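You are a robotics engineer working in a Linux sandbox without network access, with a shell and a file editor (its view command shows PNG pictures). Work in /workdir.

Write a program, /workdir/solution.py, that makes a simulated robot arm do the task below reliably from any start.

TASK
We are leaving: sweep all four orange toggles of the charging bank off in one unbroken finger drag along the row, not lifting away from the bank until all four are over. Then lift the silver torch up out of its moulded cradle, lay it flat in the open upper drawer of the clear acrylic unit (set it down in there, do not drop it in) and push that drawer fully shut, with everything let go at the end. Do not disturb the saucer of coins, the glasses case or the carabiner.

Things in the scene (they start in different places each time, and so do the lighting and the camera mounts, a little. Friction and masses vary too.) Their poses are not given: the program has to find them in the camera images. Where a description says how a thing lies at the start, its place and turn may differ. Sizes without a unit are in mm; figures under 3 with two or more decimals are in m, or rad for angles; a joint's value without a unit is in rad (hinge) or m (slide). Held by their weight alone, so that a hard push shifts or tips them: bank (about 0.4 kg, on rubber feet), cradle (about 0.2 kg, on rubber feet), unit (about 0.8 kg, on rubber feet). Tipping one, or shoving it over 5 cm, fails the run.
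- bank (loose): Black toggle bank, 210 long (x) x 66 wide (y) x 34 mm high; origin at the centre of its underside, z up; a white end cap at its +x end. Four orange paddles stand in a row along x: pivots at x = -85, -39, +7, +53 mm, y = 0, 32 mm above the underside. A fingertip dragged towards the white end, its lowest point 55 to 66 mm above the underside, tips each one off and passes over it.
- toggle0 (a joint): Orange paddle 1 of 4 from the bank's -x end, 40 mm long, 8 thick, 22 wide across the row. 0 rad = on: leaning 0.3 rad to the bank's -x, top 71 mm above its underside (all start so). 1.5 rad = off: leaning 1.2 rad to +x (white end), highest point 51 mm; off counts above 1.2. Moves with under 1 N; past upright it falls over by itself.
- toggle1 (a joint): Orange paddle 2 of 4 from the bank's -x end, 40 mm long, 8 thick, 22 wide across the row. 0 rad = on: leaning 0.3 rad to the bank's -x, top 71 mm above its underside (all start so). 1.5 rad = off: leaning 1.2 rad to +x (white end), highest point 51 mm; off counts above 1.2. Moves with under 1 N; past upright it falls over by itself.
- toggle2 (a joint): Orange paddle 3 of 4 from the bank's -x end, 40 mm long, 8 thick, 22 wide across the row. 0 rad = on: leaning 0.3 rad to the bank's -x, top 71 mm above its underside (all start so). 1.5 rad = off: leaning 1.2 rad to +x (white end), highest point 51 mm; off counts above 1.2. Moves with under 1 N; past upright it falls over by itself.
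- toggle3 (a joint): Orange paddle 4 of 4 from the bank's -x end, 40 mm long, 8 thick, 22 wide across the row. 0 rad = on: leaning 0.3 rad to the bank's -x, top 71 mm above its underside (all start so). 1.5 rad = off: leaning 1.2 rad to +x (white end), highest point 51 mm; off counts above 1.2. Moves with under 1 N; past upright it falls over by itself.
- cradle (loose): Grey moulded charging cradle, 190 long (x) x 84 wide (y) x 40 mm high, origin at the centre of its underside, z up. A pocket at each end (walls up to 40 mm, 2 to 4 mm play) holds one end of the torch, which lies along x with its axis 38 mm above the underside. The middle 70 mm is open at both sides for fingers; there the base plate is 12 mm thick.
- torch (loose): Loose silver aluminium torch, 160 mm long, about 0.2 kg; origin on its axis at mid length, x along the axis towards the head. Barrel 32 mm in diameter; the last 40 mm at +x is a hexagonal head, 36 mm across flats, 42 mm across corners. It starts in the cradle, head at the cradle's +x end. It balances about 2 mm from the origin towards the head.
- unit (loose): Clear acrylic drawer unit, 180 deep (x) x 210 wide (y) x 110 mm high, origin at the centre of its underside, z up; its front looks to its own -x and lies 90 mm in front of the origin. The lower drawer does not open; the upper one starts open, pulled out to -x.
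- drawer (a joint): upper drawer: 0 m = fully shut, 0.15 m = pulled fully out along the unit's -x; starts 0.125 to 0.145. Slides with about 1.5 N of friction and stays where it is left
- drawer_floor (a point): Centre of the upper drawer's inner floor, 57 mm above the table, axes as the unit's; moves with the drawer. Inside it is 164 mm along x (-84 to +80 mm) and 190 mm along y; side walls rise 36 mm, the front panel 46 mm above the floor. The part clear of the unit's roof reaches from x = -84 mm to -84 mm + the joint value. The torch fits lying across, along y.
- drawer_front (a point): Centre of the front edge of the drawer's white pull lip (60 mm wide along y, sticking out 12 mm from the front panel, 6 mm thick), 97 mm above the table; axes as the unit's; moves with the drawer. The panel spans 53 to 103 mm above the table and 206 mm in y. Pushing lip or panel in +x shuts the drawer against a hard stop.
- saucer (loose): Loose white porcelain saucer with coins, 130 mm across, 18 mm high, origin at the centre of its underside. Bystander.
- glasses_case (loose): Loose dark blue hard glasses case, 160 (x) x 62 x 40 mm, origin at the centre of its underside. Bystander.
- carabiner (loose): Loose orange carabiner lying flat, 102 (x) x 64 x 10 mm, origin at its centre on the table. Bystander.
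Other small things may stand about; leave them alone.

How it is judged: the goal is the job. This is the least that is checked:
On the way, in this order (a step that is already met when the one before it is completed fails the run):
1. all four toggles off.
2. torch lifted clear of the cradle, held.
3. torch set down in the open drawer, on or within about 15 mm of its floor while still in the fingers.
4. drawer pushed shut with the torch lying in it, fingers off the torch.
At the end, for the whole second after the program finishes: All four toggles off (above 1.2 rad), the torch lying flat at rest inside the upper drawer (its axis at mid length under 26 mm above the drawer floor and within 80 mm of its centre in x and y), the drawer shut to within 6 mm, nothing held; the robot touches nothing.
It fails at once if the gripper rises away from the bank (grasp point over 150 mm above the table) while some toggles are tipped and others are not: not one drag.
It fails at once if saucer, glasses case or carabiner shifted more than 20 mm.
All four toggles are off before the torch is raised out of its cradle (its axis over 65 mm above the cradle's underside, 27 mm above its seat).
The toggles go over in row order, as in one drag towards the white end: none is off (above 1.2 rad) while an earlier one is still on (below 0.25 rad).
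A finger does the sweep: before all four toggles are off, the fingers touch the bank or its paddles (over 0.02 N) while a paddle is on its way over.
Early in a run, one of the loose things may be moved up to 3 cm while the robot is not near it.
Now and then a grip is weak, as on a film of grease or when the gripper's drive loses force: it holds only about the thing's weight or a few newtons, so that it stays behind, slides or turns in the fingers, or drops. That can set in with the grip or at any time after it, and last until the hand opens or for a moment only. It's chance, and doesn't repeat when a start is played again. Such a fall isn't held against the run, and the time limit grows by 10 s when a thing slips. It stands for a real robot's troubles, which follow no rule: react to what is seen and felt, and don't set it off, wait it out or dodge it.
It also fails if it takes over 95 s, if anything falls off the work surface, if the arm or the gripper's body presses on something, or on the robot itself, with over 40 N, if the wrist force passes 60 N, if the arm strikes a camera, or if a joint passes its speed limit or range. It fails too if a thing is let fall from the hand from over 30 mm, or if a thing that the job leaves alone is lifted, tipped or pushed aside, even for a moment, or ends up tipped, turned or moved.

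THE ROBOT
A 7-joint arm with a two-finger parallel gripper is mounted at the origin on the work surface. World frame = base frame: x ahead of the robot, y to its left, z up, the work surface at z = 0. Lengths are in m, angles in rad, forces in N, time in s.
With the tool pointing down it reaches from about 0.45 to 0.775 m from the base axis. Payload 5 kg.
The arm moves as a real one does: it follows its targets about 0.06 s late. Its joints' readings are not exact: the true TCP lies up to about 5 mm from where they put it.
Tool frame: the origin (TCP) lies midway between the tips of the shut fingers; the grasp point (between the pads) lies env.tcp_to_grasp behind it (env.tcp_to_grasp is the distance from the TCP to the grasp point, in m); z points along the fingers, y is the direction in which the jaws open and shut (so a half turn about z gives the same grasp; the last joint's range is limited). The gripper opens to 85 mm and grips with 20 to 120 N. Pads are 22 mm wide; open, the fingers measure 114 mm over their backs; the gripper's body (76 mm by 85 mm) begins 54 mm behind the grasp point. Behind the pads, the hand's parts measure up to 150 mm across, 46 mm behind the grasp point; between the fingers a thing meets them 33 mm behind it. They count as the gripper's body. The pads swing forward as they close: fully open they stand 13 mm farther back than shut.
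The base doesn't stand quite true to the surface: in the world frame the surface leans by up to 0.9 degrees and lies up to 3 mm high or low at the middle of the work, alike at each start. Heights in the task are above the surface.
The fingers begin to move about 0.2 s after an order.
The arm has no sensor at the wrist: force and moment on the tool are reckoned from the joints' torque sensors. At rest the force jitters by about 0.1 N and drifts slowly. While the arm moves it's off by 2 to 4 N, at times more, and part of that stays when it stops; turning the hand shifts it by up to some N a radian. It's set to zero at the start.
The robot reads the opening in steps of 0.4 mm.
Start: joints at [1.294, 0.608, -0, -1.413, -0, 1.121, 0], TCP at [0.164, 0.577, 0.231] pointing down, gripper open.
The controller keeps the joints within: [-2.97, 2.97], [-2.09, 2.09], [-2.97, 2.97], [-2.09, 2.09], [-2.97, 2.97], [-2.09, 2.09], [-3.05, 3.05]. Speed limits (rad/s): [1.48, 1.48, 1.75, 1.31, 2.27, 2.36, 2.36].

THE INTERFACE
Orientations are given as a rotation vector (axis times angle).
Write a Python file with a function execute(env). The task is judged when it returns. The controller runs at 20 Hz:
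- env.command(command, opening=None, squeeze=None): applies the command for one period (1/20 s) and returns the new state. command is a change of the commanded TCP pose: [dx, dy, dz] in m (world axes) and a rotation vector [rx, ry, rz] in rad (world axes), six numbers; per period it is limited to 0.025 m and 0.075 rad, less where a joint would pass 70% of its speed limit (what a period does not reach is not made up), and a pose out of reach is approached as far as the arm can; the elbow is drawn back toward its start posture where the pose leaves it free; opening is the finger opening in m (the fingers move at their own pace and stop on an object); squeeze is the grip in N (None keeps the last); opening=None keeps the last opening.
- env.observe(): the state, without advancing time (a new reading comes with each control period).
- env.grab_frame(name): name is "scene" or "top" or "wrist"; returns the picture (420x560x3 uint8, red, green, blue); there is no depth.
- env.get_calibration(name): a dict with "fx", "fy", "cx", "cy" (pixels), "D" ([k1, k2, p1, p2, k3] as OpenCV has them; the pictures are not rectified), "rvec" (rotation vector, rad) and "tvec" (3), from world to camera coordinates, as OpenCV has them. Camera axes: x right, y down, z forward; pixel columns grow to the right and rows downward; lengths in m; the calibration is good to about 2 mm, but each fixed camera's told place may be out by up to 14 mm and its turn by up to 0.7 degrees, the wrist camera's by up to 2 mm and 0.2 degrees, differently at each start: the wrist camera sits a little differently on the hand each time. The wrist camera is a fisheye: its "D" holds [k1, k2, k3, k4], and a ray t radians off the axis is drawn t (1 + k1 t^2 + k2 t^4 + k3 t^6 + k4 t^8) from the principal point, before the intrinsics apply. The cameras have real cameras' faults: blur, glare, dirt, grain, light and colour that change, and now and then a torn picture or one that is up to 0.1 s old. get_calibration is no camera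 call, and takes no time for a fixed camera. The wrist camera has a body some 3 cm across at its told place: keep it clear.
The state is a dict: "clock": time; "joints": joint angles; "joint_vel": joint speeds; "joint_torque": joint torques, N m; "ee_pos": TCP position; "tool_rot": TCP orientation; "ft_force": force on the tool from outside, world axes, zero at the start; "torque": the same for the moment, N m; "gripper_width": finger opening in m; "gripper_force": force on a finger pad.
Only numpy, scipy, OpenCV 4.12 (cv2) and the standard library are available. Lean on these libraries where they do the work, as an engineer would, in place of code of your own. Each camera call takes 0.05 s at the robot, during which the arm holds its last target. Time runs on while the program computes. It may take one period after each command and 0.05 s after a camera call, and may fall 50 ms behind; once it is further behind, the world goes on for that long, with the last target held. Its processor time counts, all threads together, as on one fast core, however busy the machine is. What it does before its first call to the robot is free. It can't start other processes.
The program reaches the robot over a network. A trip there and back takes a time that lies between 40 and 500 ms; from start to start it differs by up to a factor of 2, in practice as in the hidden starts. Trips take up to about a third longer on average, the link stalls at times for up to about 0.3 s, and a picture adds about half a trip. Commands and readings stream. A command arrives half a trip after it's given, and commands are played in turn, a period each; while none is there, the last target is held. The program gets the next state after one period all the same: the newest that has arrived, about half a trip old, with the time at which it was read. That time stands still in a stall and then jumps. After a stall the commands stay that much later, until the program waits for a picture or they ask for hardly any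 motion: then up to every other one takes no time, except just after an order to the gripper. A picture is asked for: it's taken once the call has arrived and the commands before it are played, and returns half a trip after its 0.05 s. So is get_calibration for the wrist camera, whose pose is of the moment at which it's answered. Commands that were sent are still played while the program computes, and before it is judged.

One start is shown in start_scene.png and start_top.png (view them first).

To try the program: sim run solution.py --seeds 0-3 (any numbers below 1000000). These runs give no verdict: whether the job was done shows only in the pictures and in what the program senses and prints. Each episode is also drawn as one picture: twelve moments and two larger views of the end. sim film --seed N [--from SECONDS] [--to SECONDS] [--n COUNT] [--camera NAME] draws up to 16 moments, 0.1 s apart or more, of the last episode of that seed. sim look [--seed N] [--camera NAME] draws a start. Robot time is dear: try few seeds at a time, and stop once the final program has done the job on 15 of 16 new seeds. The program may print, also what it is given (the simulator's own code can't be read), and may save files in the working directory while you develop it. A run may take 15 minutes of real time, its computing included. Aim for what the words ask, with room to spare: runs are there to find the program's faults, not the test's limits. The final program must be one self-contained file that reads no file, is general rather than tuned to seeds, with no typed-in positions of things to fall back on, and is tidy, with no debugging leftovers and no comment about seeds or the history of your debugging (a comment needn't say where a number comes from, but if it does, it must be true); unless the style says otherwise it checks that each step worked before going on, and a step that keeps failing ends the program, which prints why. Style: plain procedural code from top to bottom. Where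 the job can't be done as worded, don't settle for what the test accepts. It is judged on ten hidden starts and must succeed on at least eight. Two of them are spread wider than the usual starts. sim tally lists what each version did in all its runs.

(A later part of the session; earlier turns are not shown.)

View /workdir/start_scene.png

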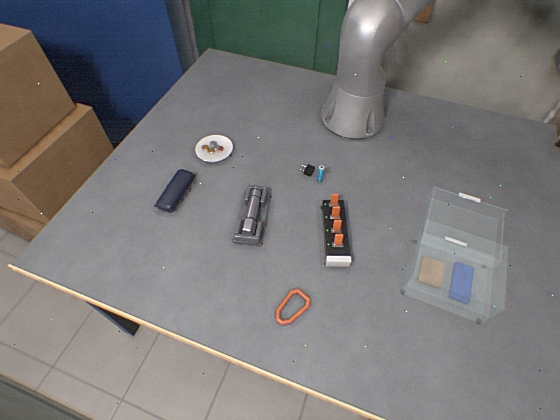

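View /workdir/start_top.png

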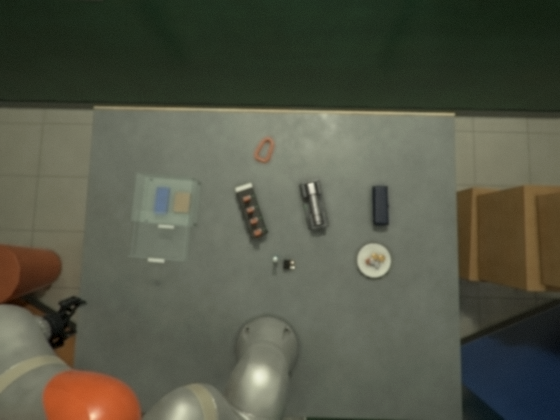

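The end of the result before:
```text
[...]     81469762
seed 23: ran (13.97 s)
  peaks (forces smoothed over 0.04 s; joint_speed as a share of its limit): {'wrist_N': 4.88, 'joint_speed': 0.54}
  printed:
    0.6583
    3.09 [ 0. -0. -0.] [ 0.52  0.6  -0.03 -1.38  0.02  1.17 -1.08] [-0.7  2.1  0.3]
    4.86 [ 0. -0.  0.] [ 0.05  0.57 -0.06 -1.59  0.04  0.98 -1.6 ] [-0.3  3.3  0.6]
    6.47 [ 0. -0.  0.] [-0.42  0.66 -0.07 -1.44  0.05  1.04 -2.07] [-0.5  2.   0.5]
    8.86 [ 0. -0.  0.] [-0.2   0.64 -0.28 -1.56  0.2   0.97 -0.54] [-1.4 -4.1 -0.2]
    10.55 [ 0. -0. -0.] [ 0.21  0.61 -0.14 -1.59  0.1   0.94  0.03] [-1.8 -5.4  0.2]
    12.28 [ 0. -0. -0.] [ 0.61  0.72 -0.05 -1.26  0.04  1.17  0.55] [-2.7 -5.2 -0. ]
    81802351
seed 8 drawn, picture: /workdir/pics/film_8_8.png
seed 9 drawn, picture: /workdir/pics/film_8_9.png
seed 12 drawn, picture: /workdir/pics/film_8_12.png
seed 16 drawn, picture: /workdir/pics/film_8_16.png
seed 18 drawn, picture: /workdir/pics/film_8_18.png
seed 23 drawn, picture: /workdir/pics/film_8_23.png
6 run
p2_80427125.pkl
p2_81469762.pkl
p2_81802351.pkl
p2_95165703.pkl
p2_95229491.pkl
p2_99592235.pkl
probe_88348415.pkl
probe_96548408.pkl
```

```bash
cd /workdir; cd data; mv p2_99592235.pkl s8.pkl; mv p2_95165703.pkl s9.pkl; mv p2_95229491.pkl s12.pkl; mv p2_80427125.pkl s16.pkl; mv p2_81469762.pkl s18.pkl; mv p2_81802351.pkl s23.pkl; mv probe_88348415.pkl s1.pkl; mv probe_96548408.pkl s0.pkl; cd ..
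python3 -c "
import pickle,cv2,numpy as np
for k,S in enumerate([(8,9),(12,16),(18,23)]):
  I=[]
  for s in S: I+=[x[1][...,::-1] for x in pickle.load(open(f'data/s{s}.pkl','rb'))[4:10]]
  cv2.imwrite(f'm{k}.png',np.vstack([np.hstack(I[i:i+3]) for i in (0,3,6,9)]))
"
```

View /workdir/m0.png

View /workdir/m1.png

View /workdir/m2.png

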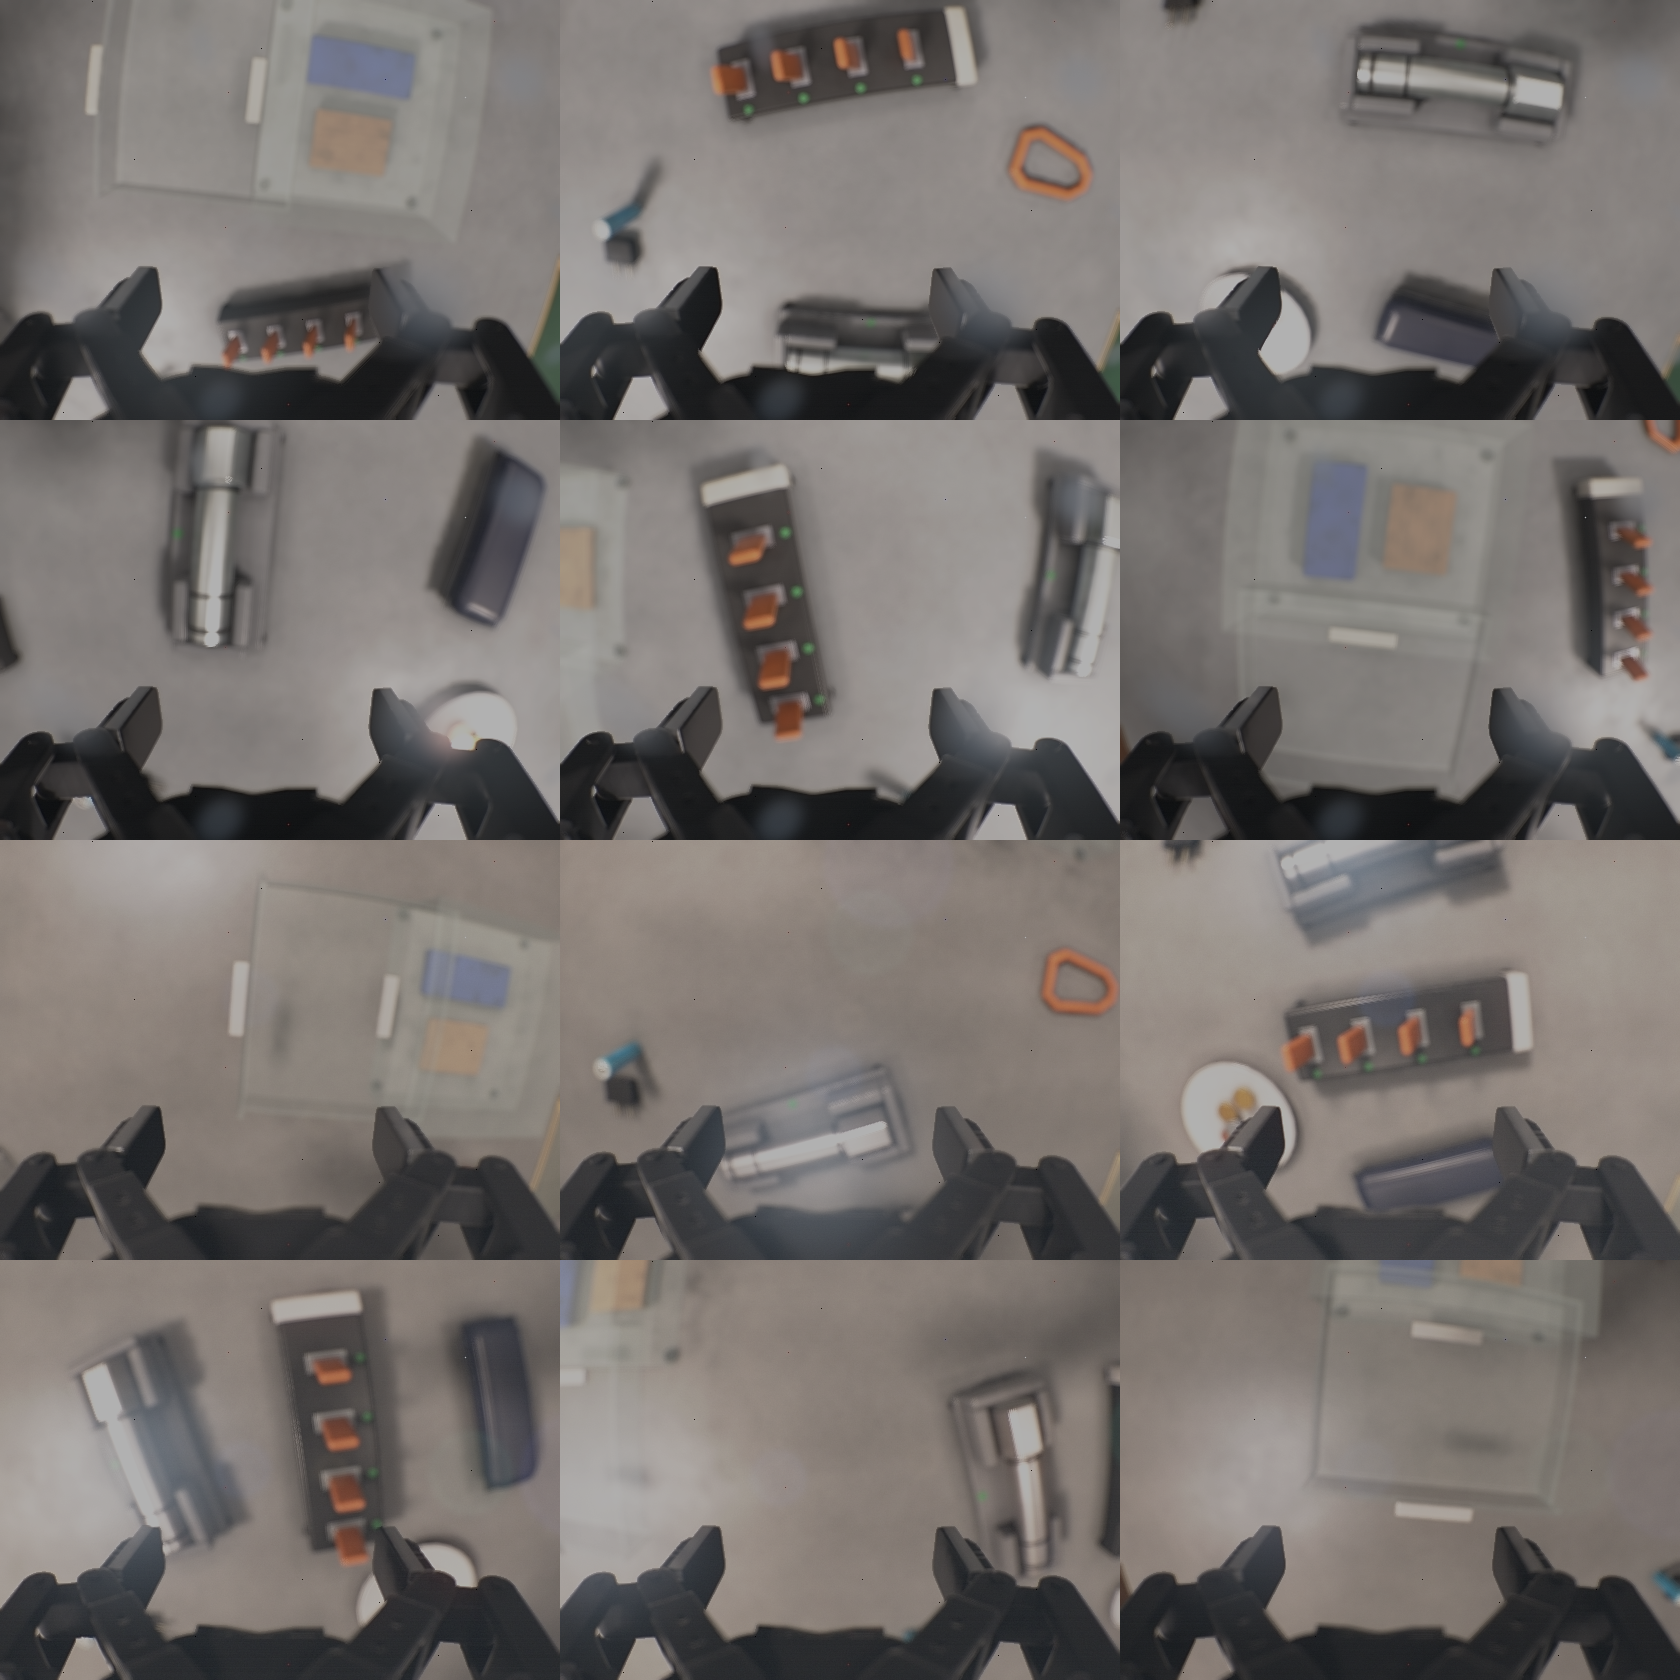

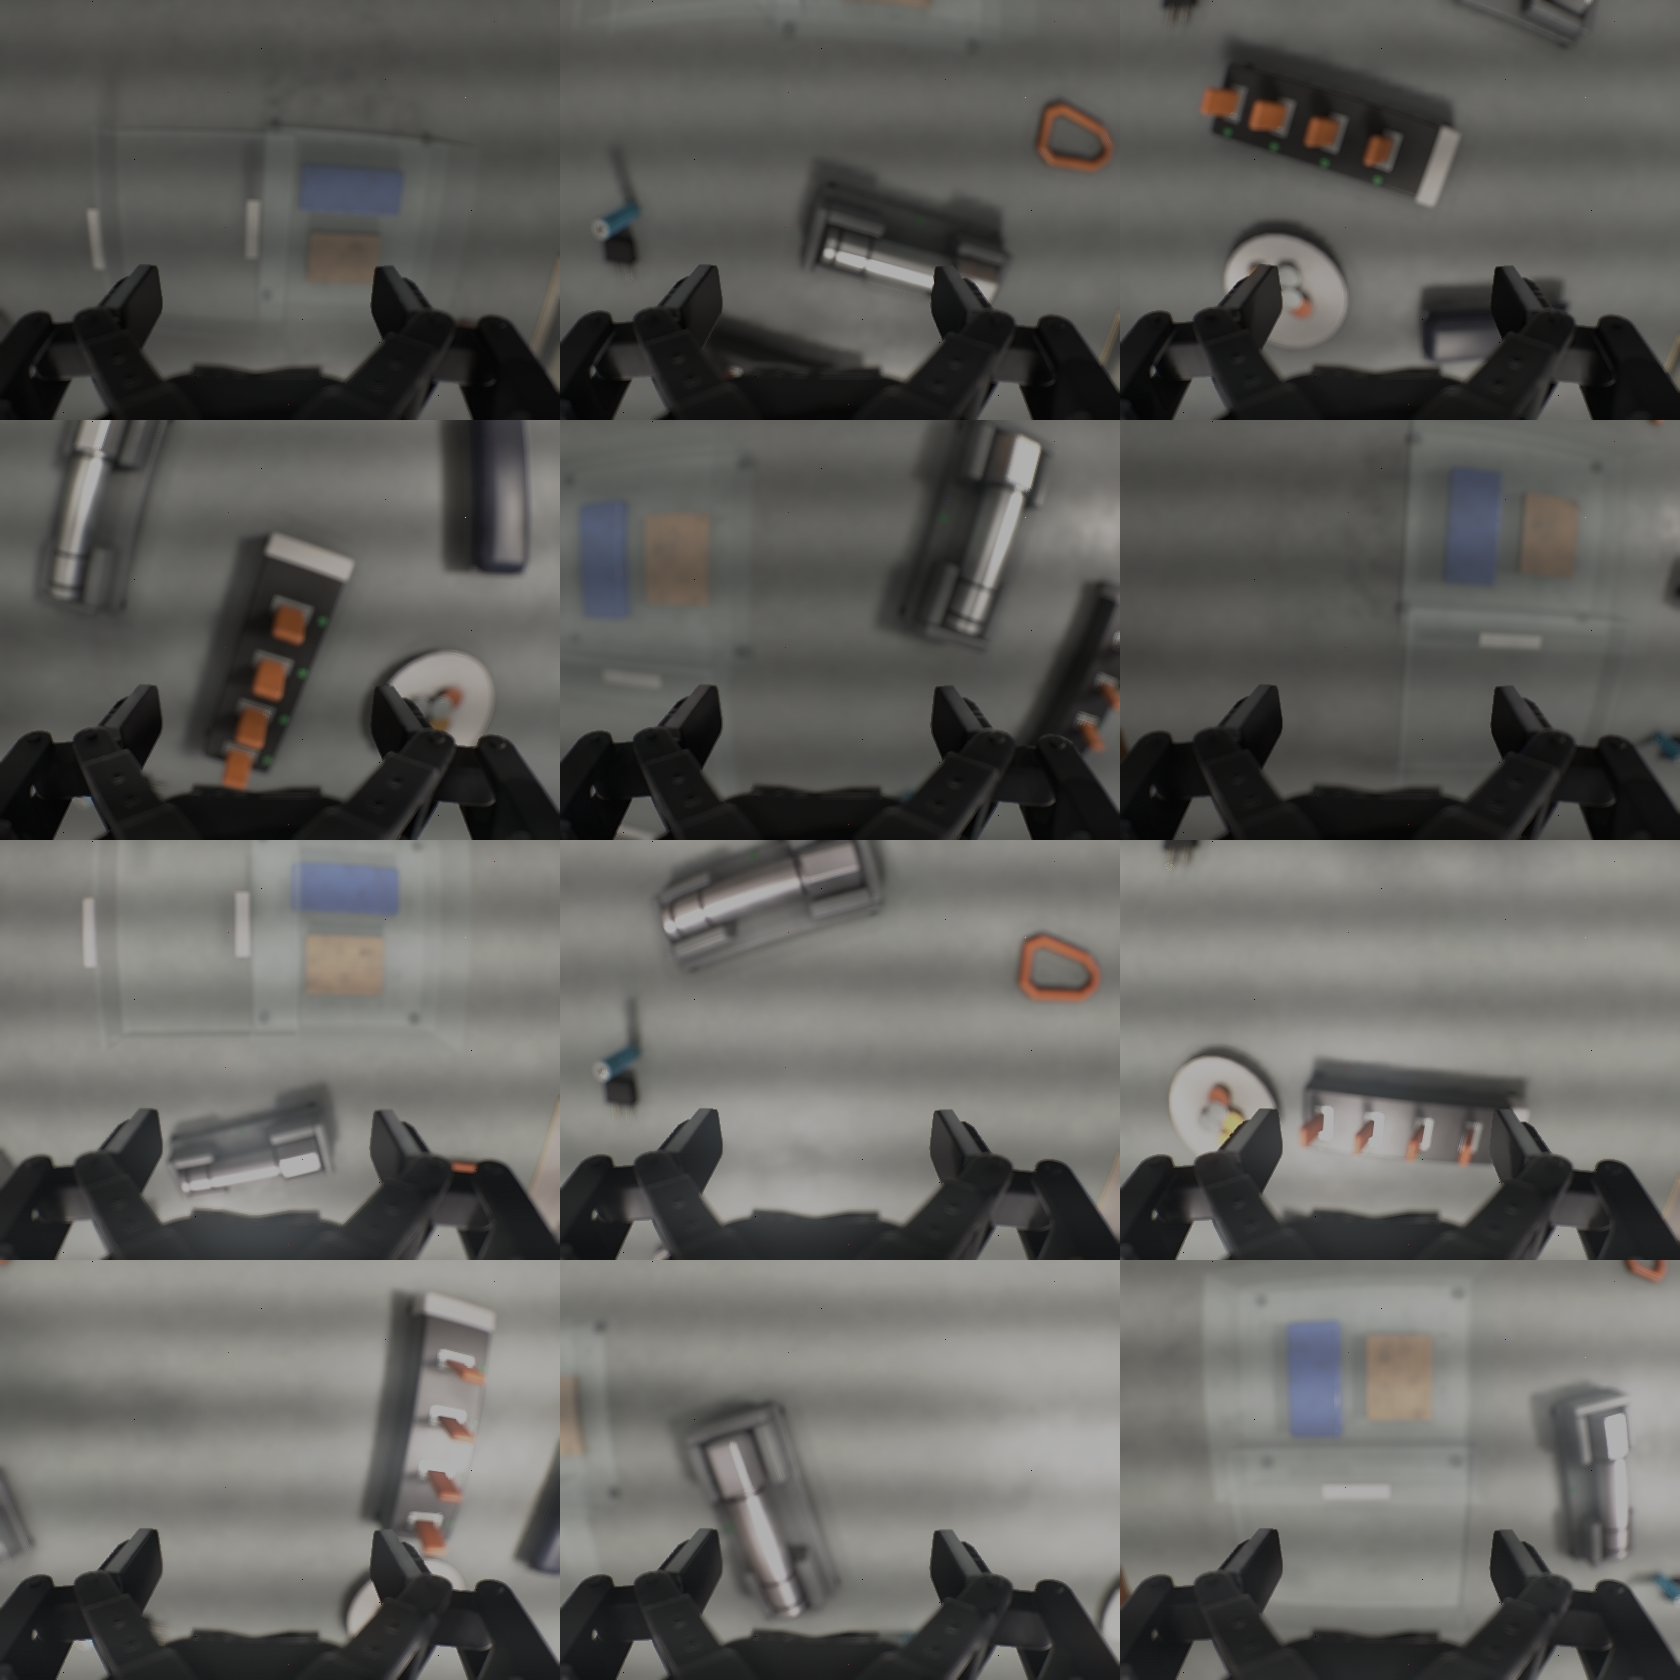

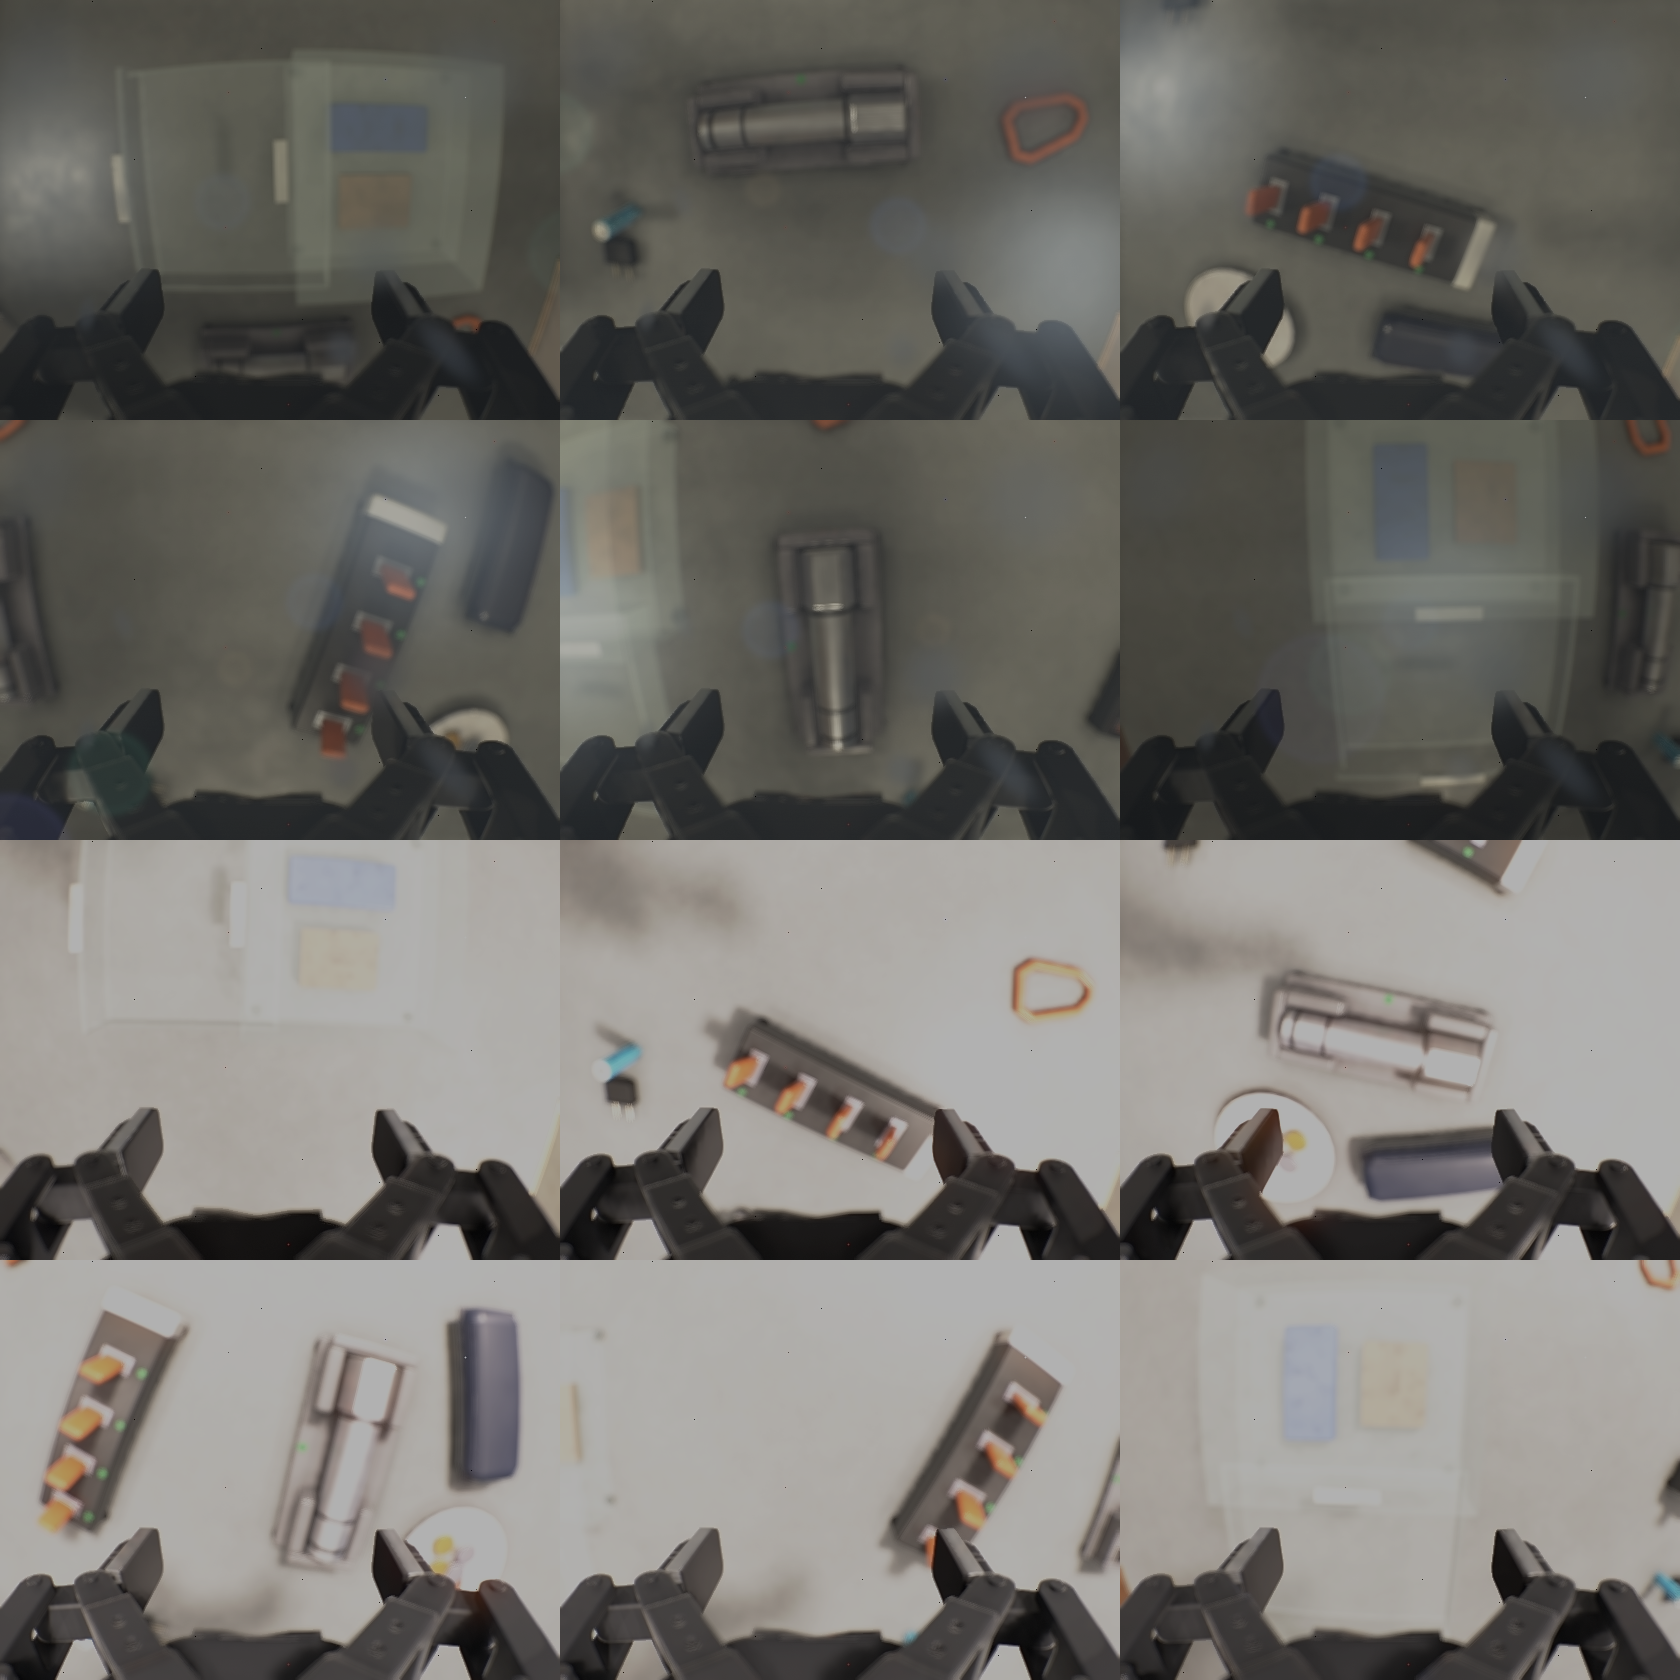

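```bash
cd /workdir; cat > vis.py <<'E'
import cv2
import numpy as np
from scipy import ndimage, optimize
from scipy.spatial.transform import Rotation

cv2.setNumThreads(1)
BRIGHT, WARM, GREEN, ANY = range(4)

def edge(a, b, channel, weight=1.0, slides=False, pitch=9.0):
    a, b = np.array(a, float), np.array(b, float)
    length = np.linalg.norm(b - a)
    n = max(1, round(length / pitch))
    points = a + np.outer((np.arange(n) + 0.5) / n, b - a)
    tangent = np.sign(weight) * (b - a) / length
    return np.c_[points / 1000, np.tile([*tangent, channel, abs(weight), slides], (n, 1))]

def patch(x0, x1, y0, y1, z, channel, weight=1.0, slides=False, sides=(0, 1, 2, 3)):
    c = [(x0, y0, z), (x1, y0, z), (x1, y1, z), (x0, y1, z)]
    return np.vstack([edge(c[i], c[(i + 1) % 4], channel, weight, slides) for i in sides])

exec(open('/workdir/models.py').read())

def make_view(image, cal, fisheye):
    rot = Rotation.from_rotvec(cal["rvec"]).as_matrix()
    rgb = cv2.medianBlur(image, 3).astype(np.float32)
    rgb /= np.median(rgb[120:300:4, 120:440:4], axis=(0, 1)) + 1
    r, g, b = cv2.split(rgb)
    channels = cv2.merge([np.log((r + g + b) / 3 + 0.3), r - b, g - (r + b) / 2])
    valid = np.zeros(image.shape[:2], np.float32)
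    valid[3:-3, 3:-3] = 1
    if fisheye:
        cv2.fillPoly(valid, [HAND], 0)
    return dict(cal=cal, rot=rot, fisheye=fisheye, channels=channels, valid=valid, image=image, centre=-rot.T@cal['tvec'])
HAND=np.array([(0,305),(90,300),(135,258),(172,258),(174,325),(160,355),(175,360),(350,360),(368,335),(362,258),(405,258),(445,303),(560,310),(560,420),(0,420)])

def project(view, points):
    cal = view["cal"]
    p = points @ view["rot"].T + cal["tvec"]
    depth = np.maximum(p[..., 2], 1e-3)
    x, y = p[..., 0] / depth, p[..., 1] / depth
    r2 = x * x + y * y + 1e-12
    if view["fisheye"]:
        t = np.arctan(np.sqrt(r2))
        k = t * np.polyval([*cal["D"][::-1], 1], t * t) / np.sqrt(r2)
        x, y = x * k, y * k
    else:
        k1, k2, p1, p2, k3 = cal["D"]
        k = np.polyval([k3, k2, k1, 1], np.minimum(r2, 1.5))
        x, y = (x * k + 2 * p1 * x * y + p2 * (r2 + 2 * x * x), y * k + 2 * p2 * x * y + p1 * (r2 + 2 * y * y))
    return np.stack([cal["fx"] * x + cal["cx"], cal["fy"] * y + cal["cy"]], -1).astype(np.float32)

def sample(image, pixels):
    return cv2.remap(image, pixels, None, cv2.INTER_LINEAR, borderMode=cv2.BORDER_REPLICATE)

def slopes(channels, valid, blur, reach):
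    smooth = cv2.GaussianBlur(channels, (0, 0), blur)
    gx, gy = cv2.Sobel(smooth, -1, 1, 0), cv2.Sobel(smooth, -1, 0, 1)
    energy = gx * gx + gy * gy
    seen = valid[::3, ::3] > 0.5
    noise = np.quantile(energy[::3, ::3][seen], 0.4, axis=0) if seen.any() else 1.0
    energy = cv2.GaussianBlur(energy, (0, 0), reach)
    energy[..., 1:] += 0.03 * energy[..., :1]
    energy[..., 2] += 0.1 * energy[..., 1]
    gain = valid[..., None] / np.sqrt(energy + np.float32(8 * noise + 1e-5))
    return gx * gain, gy * gain

def turn(yaw):
    return Rotation.from_euler("z", yaw).as_matrix()

def score_volume(view, model, xs, ys, yaws, z0=0.0):
    cell = xs[1] - xs[0]
    pad = int(np.hypot(*model[:, :2].T).max() / cell) + 2
    gx, gy = np.meshgrid(xs[0] + cell * np.arange(-pad, len(xs) + pad), ys[0] + cell * np.arange(-pad, len(ys) + pad))
    levels = np.round(model[:, 2] / 0.008) * 0.008
    fields = {}
    source = cv2.GaussianBlur(view["channels"], (0, 0), 0.7)
    for z in np.unique(levels):
        pixels = project(view, np.dstack([gx, gy, np.full_like(gx, z + z0)]))
        fields[z] = [cv2.split(g) for g in slopes(sample(source, pixels), sample(view["valid"], pixels), 0.7, 1.5)]
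    volume = np.zeros((len(yaws), len(ys), len(xs)), np.float32)
    for total, yaw in zip(volume, yaws):
        rot = turn(yaw)[:2, :2]
        cells = np.round(model[:, :2] @ rot.T / cell).astype(int) + pad
        match = {}
        for (i, j), (tx, ty), z, (channel, weight) in zip(cells, (model[:, 3:5] @ rot.T).tolist(), levels, model[:, 6:8].tolist()):
            key = (tx, ty, z, channel, weight)
            if key not in match:
                sx, sy = (g[int(channel) % ANY] for g in fields[z])
                across = sy * tx - sx * ty
                match[key] = weight * (abs(across) - abs(sx * tx + sy * ty) if channel == ANY else across)
            total += match[key][j:j + len(ys), i:i + len(xs)]
    return volume / model[:, 7].sum()

def place(model, poses):
    poses = np.atleast_2d(poses)
    rot = Rotation.from_euler("ZY", poses[:, 3:5]).as_matrix().transpose(0, 2, 1)
    points = np.tile(model[:, :3], (len(poses), 1, 1))
    points[..., 0] -= np.outer(poses[:, 5], model[:, 8])
    return points @ rot + poses[:, None, :3], model[:, 3:6] @ rot

def edge_scores(view, model, poses):
    if "slopes" not in view:
        gx, gy = slopes(view["channels"], view["valid"], 1.2, 7)
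        view["slopes"] = np.vstack([np.dstack([gx[..., c], gy[..., c]]) for c in range(ANY)])
    points, tangents = place(model, poses)
    pixels = project(view, points)
    t = project(view, points + 0.002 * tangents) - pixels
    t /= np.linalg.norm(t, axis=-1, keepdims=True) + 1e-6
    rows, columns = view["valid"].shape
    pixels = np.clip(pixels, 0, np.float32([columns - 1, rows - 1]))
    pixels[..., 1] += rows * (model[:, 6] % ANY)
    g = sample(view["slopes"], pixels)
    across = g[..., 0] * t[..., 1] - g[..., 1] * t[..., 0]
    return np.where(model[:, 6] == ANY, abs(across) - abs((g * t).sum(-1)), across)

def fit_score(views, model, poses):
    return sum(edge_scores(v, model, poses) for v in views) @ model[:, 7] / model[:, 7].sum() / len(views)

def refine(views, model, pose, spread, rounds=10):
    rng = np.random.default_rng(0)
    pose, spread = np.array(pose, float), np.array(spread, float)
    for _ in range(rounds):
        tries = pose + spread * rng.standard_normal((80, 6))
        best = tries[np.argsort(-fit_score(views, model, tries))[:12]]
        spread = 0.3 * spread + 0.7 * np.sqrt(((best - pose) ** 2).mean(0))
        pose = best.mean(0)
    return pose, fit_score(views, model, pose)[0]

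def search_near(view, model, pose, reach=0.06, yaws=np.radians(np.arange(-21, 22, 3))):
    xs, ys = (c + np.arange(-reach, reach, 0.002) for c in pose[:2])
    volume = score_volume(view, model, xs, ys, pose[3] + yaws, pose[2])
    k, j, i = np.unravel_index(volume.argmax(), volume.shape)
    return np.array([xs[i], ys[j], pose[2], pose[3] + yaws[k], 0, 0]), volume.max()

XS, YS, YAWS = np.arange(0.25, 0.86, 0.004), np.arange(-0.62, 0.62, 0.004), np.radians(np.arange(-180, 180, 5))
def peaks(volume,n=3):
    best, which = volume.max(0), volume.argmax(0)
    out=[]
    for _ in range(n):
        j,i=np.unravel_index(best.argmax(),best.shape)
        out.append((np.array([XS[i],YS[j],0,YAWS[which[j,i]],0,0]),float(best[j,i])))
        cv2.circle(best,(int(i),int(j)),20,-1,-1)
    return out
E
cat > models.py <<'E'
PIVOTS = (-85, -39, 7, 53)
BANK = np.vstack([patch(-105, 92, -33, 33, 34, BRIGHT, -0.6), patch(92, 105, -33, 33, 35, BRIGHT,0.6)]+[patch(x-14,x+2,-11,11,56,WARM,2) for x in PIVOTS])
CRADLE = np.vstack([patch(-95, 95, -42, 42, 12, ANY), patch(-78,38,-13,13,42,BRIGHT,sides=(0,2,3)),patch(42,79,-18,18,42,BRIGHT)])
UNIT = np.vstack([patch(-102,-90,-30,30,44,BRIGHT),patch(-237,-225,-30,30,97,BRIGHT,slides=True),patch(-50,55,20,70,25,WARM,-1),patch(-40,42,-58,0,20,WARM)])
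E
cat > t1.py <<'E'
from vis import *
import pickle,time
np.set_printoptions(precision=3,suppress=True,linewidth=170)
res={}
for s in (0,1,8,9,12,16,18,23):
    r=pickle.load(open(f'data/s{s}.pkl','rb'))
    V=[make_view(x[1],x[2],x[0]=='wrist') for x in r]
    for n,M in dict(bank=BANK,cradle=CRADLE,unit=UNIT).items():
        t=time.time()
        vols=[score_volume(v,M,XS,YS,YAWS) for v in V[:2]]
        P=[peaks(v) for v in vols]
        print(s,n,'%.2fs'%(time.time()-t),*[(p[0][0][[0,1,3]],round(p[0][1],2),round(p[1][1],2)) for p in P])
        p=P[1][0][0]; W=[]
        for k,v in enumerate(V):
            if v['fisheye'] and sample(v['valid'],project(v,place(M,p)[0])).mean()>.88:
                q,sc=search_near(v,M,p); q,sc2=refine([v],M,q,[.002,.002,0,.02,0,.006*(n=='unit')]); print('      ',k,q*[1e3,1e3,1e3,57.3,1,1e3],round(sc,2),round(sc2,2)); W.append(k)
        if len(W)>1:
            q,sc2=refine([V[k] for k in W],M,q,[.002,.002,.003,.02,0,.004*(n=='unit')],14); print('     all',q*[1e3,1e3,1e3,57.3,1,1e3],round(sc2,2))
        if W: res[s,n]=(q,W)
pickle.dump(res,open('data/res.pk','wb'))
E
python3 t1.py
```

```text
0 bank 0.53s (array([ 0.51 ,  0.084, -0.524]), 0.76, 0.46) (array([ 0.534,  0.084, -0.524]), 0.93, 0.57)
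       7 [526.906  83.918   0.    -30.894   0.      0.   ] 0.81 0.85
0 cradle 0.52s (array([ 0.574, -0.104,  0.175]), 0.68, 0.62) (array([ 0.606, -0.1  ,  0.175]), 0.78, 0.65)
0 unit 0.76s (array([0.558, 0.424, 0.087]), 0.74, 0.37) (array([0.586, 0.424, 0.   ]), 1.0, 0.49)
       3 [578.601 408.066   0.      2.1     0.      0.665] 0.69 0.97
1 bank 0.48s (array([ 0.582, -0.24 ,  0.   ]), 0.85, 0.45) (array([ 0.562, -0.22 ,  0.   ]), 1.0, 0.58)
       9 [ 577.007 -239.401    0.       0.14     0.       0.   ] 0.59 0.65
1 cradle 0.48s (array([ 0.57 , -0.236,  0.   ]), 0.75, 0.58) (array([ 0.554, -0.22 ,  0.   ]), 0.66, 0.62)
       9 [ 586.888 -252.514    0.      -1.34     0.       0.   ] 0.39 0.48
1 unit 0.79s (array([ 0.642,  0.368, -0.175]), 1.12, 0.49) (array([ 0.626,  0.388, -0.175]), 0.95, 0.48)
8 bank 0.46s (array([0.582, 0.104, 0.175]), 0.94, 0.6) (array([0.57 , 0.1  , 0.175]), 0.98, 0.57)
       5 [566.036 110.539   0.      9.898   0.      0.   ] 1.0 1.2
       8 [565.945 113.271   0.      9.948   0.      0.   ] 0.9 1.02
       9 [570.109 116.5     0.      9.713   0.      0.   ] 0.56 0.62
     all [567.896 112.161  -6.335  10.065   0.      0.   ] 0.9
8 cradle 0.47s (array([0.57 , 0.096, 0.175]), 0.61, 0.52) (array([ 0.594, -0.188,  2.967]), 0.72, 0.62)
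       6 [ 599.306 -174.448    0.     169.74     0.       0.   ] 0.66 0.74
       7 [ 591.396 -171.998    0.     172.674    0.       0.   ] 0.64 0.75
     all [ 591.611 -174.054    7.832  170.044    0.       0.   ] 0.69
8 unit 0.71s (array([ 0.614,  0.344, -0.175]), 1.11, 0.55) (array([ 0.598,  0.348, -0.175]), 0.97, 0.5)
       4 [607.083 358.762   0.     -8.245   0.      6.485] 0.77 1.33
9 bank 0.48s (array([ 0.542, -0.264,  0.175]), 0.84, 0.47) (array([ 0.562, -0.264,  0.175]), 0.94, 0.56)
       6 [ 548.19  -270.161    0.       9.327    0.       0.   ] 0.89 1.01
       7 [ 548.709 -268.384    0.       8.063    0.       0.   ] 0.84 1.02
     all [ 548.682 -268.368    4.248    9.124    0.       0.   ] 1.0
9 cradle 0.47s (array([ 0.53 , -0.264,  0.175]), 0.61, 0.51) (array([ 0.542, -0.1  , -2.88 ]), 0.68, 0.63)
       5 [ 531.099 -110.945    0.    -165.78     0.       0.   ] 0.57 0.71
       7 [ 546.196 -141.851    0.    -163.037    0.       0.   ] 0.51 0.5
       8 [ 528.125 -110.257    0.    -166.472    0.       0.   ] 0.56 0.66
     all [ 529.481 -109.405    2.348 -166.03     0.       0.   ] 0.58
9 unit 0.71s (array([ 0.71 ,  0.284, -0.087]), 0.9, 0.48) (array([ 0.73 ,  0.28 , -0.175]), 0.94, 0.44)
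       4 [736.    289.621   0.     -6.741   0.      6.41 ] 0.84 1.4
12 bank 0.48s (array([ 0.49 , -0.216, -0.349]), 0.67, 0.49) (array([ 0.482, -0.208, -0.349]), 0.94, 0.57)
       6 [ 480.822 -216.262    0.     -18.629    0.       0.   ] 0.87 1.08
       7 [ 481.96  -214.702    0.     -18.649    0.       0.   ] 0.78 0.98
     all [ 482.011 -215.68     7.705  -18.47     0.       0.   ] 1.03
12 cradle 0.49s (array([ 0.63 , -0.064, -0.262]), 0.7, 0.61) (array([ 0.634, -0.064,  2.793]), 0.75, 0.64)
       8 [638.452 -69.505   0.    158.036   0.      0.   ] 0.51 0.63
12 unit 0.82s (array([ 0.63 ,  0.212, -0.087]), 0.96, 0.43) (array([ 0.618,  0.224, -0.087]), 0.93, 0.42)
       4 [602.915 229.373   0.     -3.876   0.     13.072] 0.66 1.3
16 bank 0.48s (array([ 0.538, -0.332,  3.054]), 0.64, 0.5) (array([ 0.546, -0.372, -0.087]), 0.86, 0.5)
       7 [ 554.392 -359.159    0.      -5.435    0.       0.   ] 0.52 0.55
16 cradle 0.52s (array([0.498, 0.124, 0.262]), 0.62, 0.45) (array([0.494, 0.108, 0.262]), 0.75, 0.7)
       4 [489.185 112.039   0.     15.584   0.      0.   ] 0.48 0.65
       5 [494.169 117.539   0.     14.468   0.      0.   ] 0.54 0.57
       8 [497.747 122.741   0.     14.674   0.      0.   ] 0.48 0.59
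       9 [491.475 109.863   0.      9.922   0.      0.   ] 0.36 0.42
     all [495.814 114.109   6.506  10.17    0.      0.   ] 0.38
16 unit 0.83s (array([0.618, 0.396, 0.   ]), 1.09, 0.41) (array([ 0.602,  0.376, -0.087]), 0.94, 0.46)
       4 [595.666 377.034   0.     -1.113   0.     -2.064] 0.94 1.22
18 bank 0.49s (array([ 0.522, -0.288, -0.349]), 0.64, 0.43) (array([ 0.518, -0.288, -0.349]), 0.96, 0.6)
       6 [ 516.461 -297.291    0.     -17.148    0.       0.   ] 0.84 0.9
       7 [ 515.621 -295.086    0.     -17.806    0.       0.   ] 0.65 0.78
     all [ 516.091 -294.843    6.901  -16.859    0.       0.   ] 0.8
18 cradle 0.51s (array([ 0.53 ,  0.06 , -3.054]), 0.55, 0.55) (array([ 0.51 , -0.284, -0.349]), 0.61, 0.6)
       6 [ 500.64  -294.538    0.     -17.287    0.       0.   ] 0.47 0.55
       7 [ 499.831 -291.677    0.     -17.266    0.       0.   ] 0.4 0.45
     all [ 500.015 -296.571  -11.01   -17.416    0.       0.   ] 0.53
18 unit 0.66s (array([0.642, 0.268, 0.   ]), 1.03, 0.51) (array([0.634, 0.268, 0.   ]), 0.9, 0.47)
       4 [632.661 296.007   0.      0.313   0.      8.715] 0.77 1.32
       9 [630.712 298.767   0.      0.048   0.     10.831] 0.67 0.97
     all [631.969 297.735  11.313   0.231   0.      2.422] 1.28
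23 bank 0.42s (array([ 0.558, -0.064, -0.524]), 0.76, 0.49) (array([ 0.562, -0.08 , -0.524]), 0.96, 0.65)
       5 [564.525 -68.956   0.    -27.718   0.      0.   ] 0.56 0.64
       7 [566.542 -71.595   0.    -28.355   0.      0.   ] 0.71 0.85
     all [566.157 -70.474  -1.156 -28.233   0.      0.   ] 0.71
23 cradle 0.47s (array([ 0.546, -0.06 , -0.524]), 0.69, 0.64) (array([ 0.522, -0.288, -0.175]), 0.7, 0.6)
       6 [ 525.486 -281.592    0.      -9.034    0.       0.   ] 0.63 0.65
       7 [ 530.296 -280.608    0.      -9.014    0.       0.   ] 0.59 0.59
     all [ 530.373 -276.766    4.238  -12.334    0.       0.   ] 0.65
23 unit 0.75s (array([ 0.578,  0.404, -0.087]), 0.97, 0.42) (array([ 0.586,  0.392, -0.087]), 0.98, 0.5)
       4 [592.159 382.83    0.     -2.977   0.     10.355] 0.75 1.17
```

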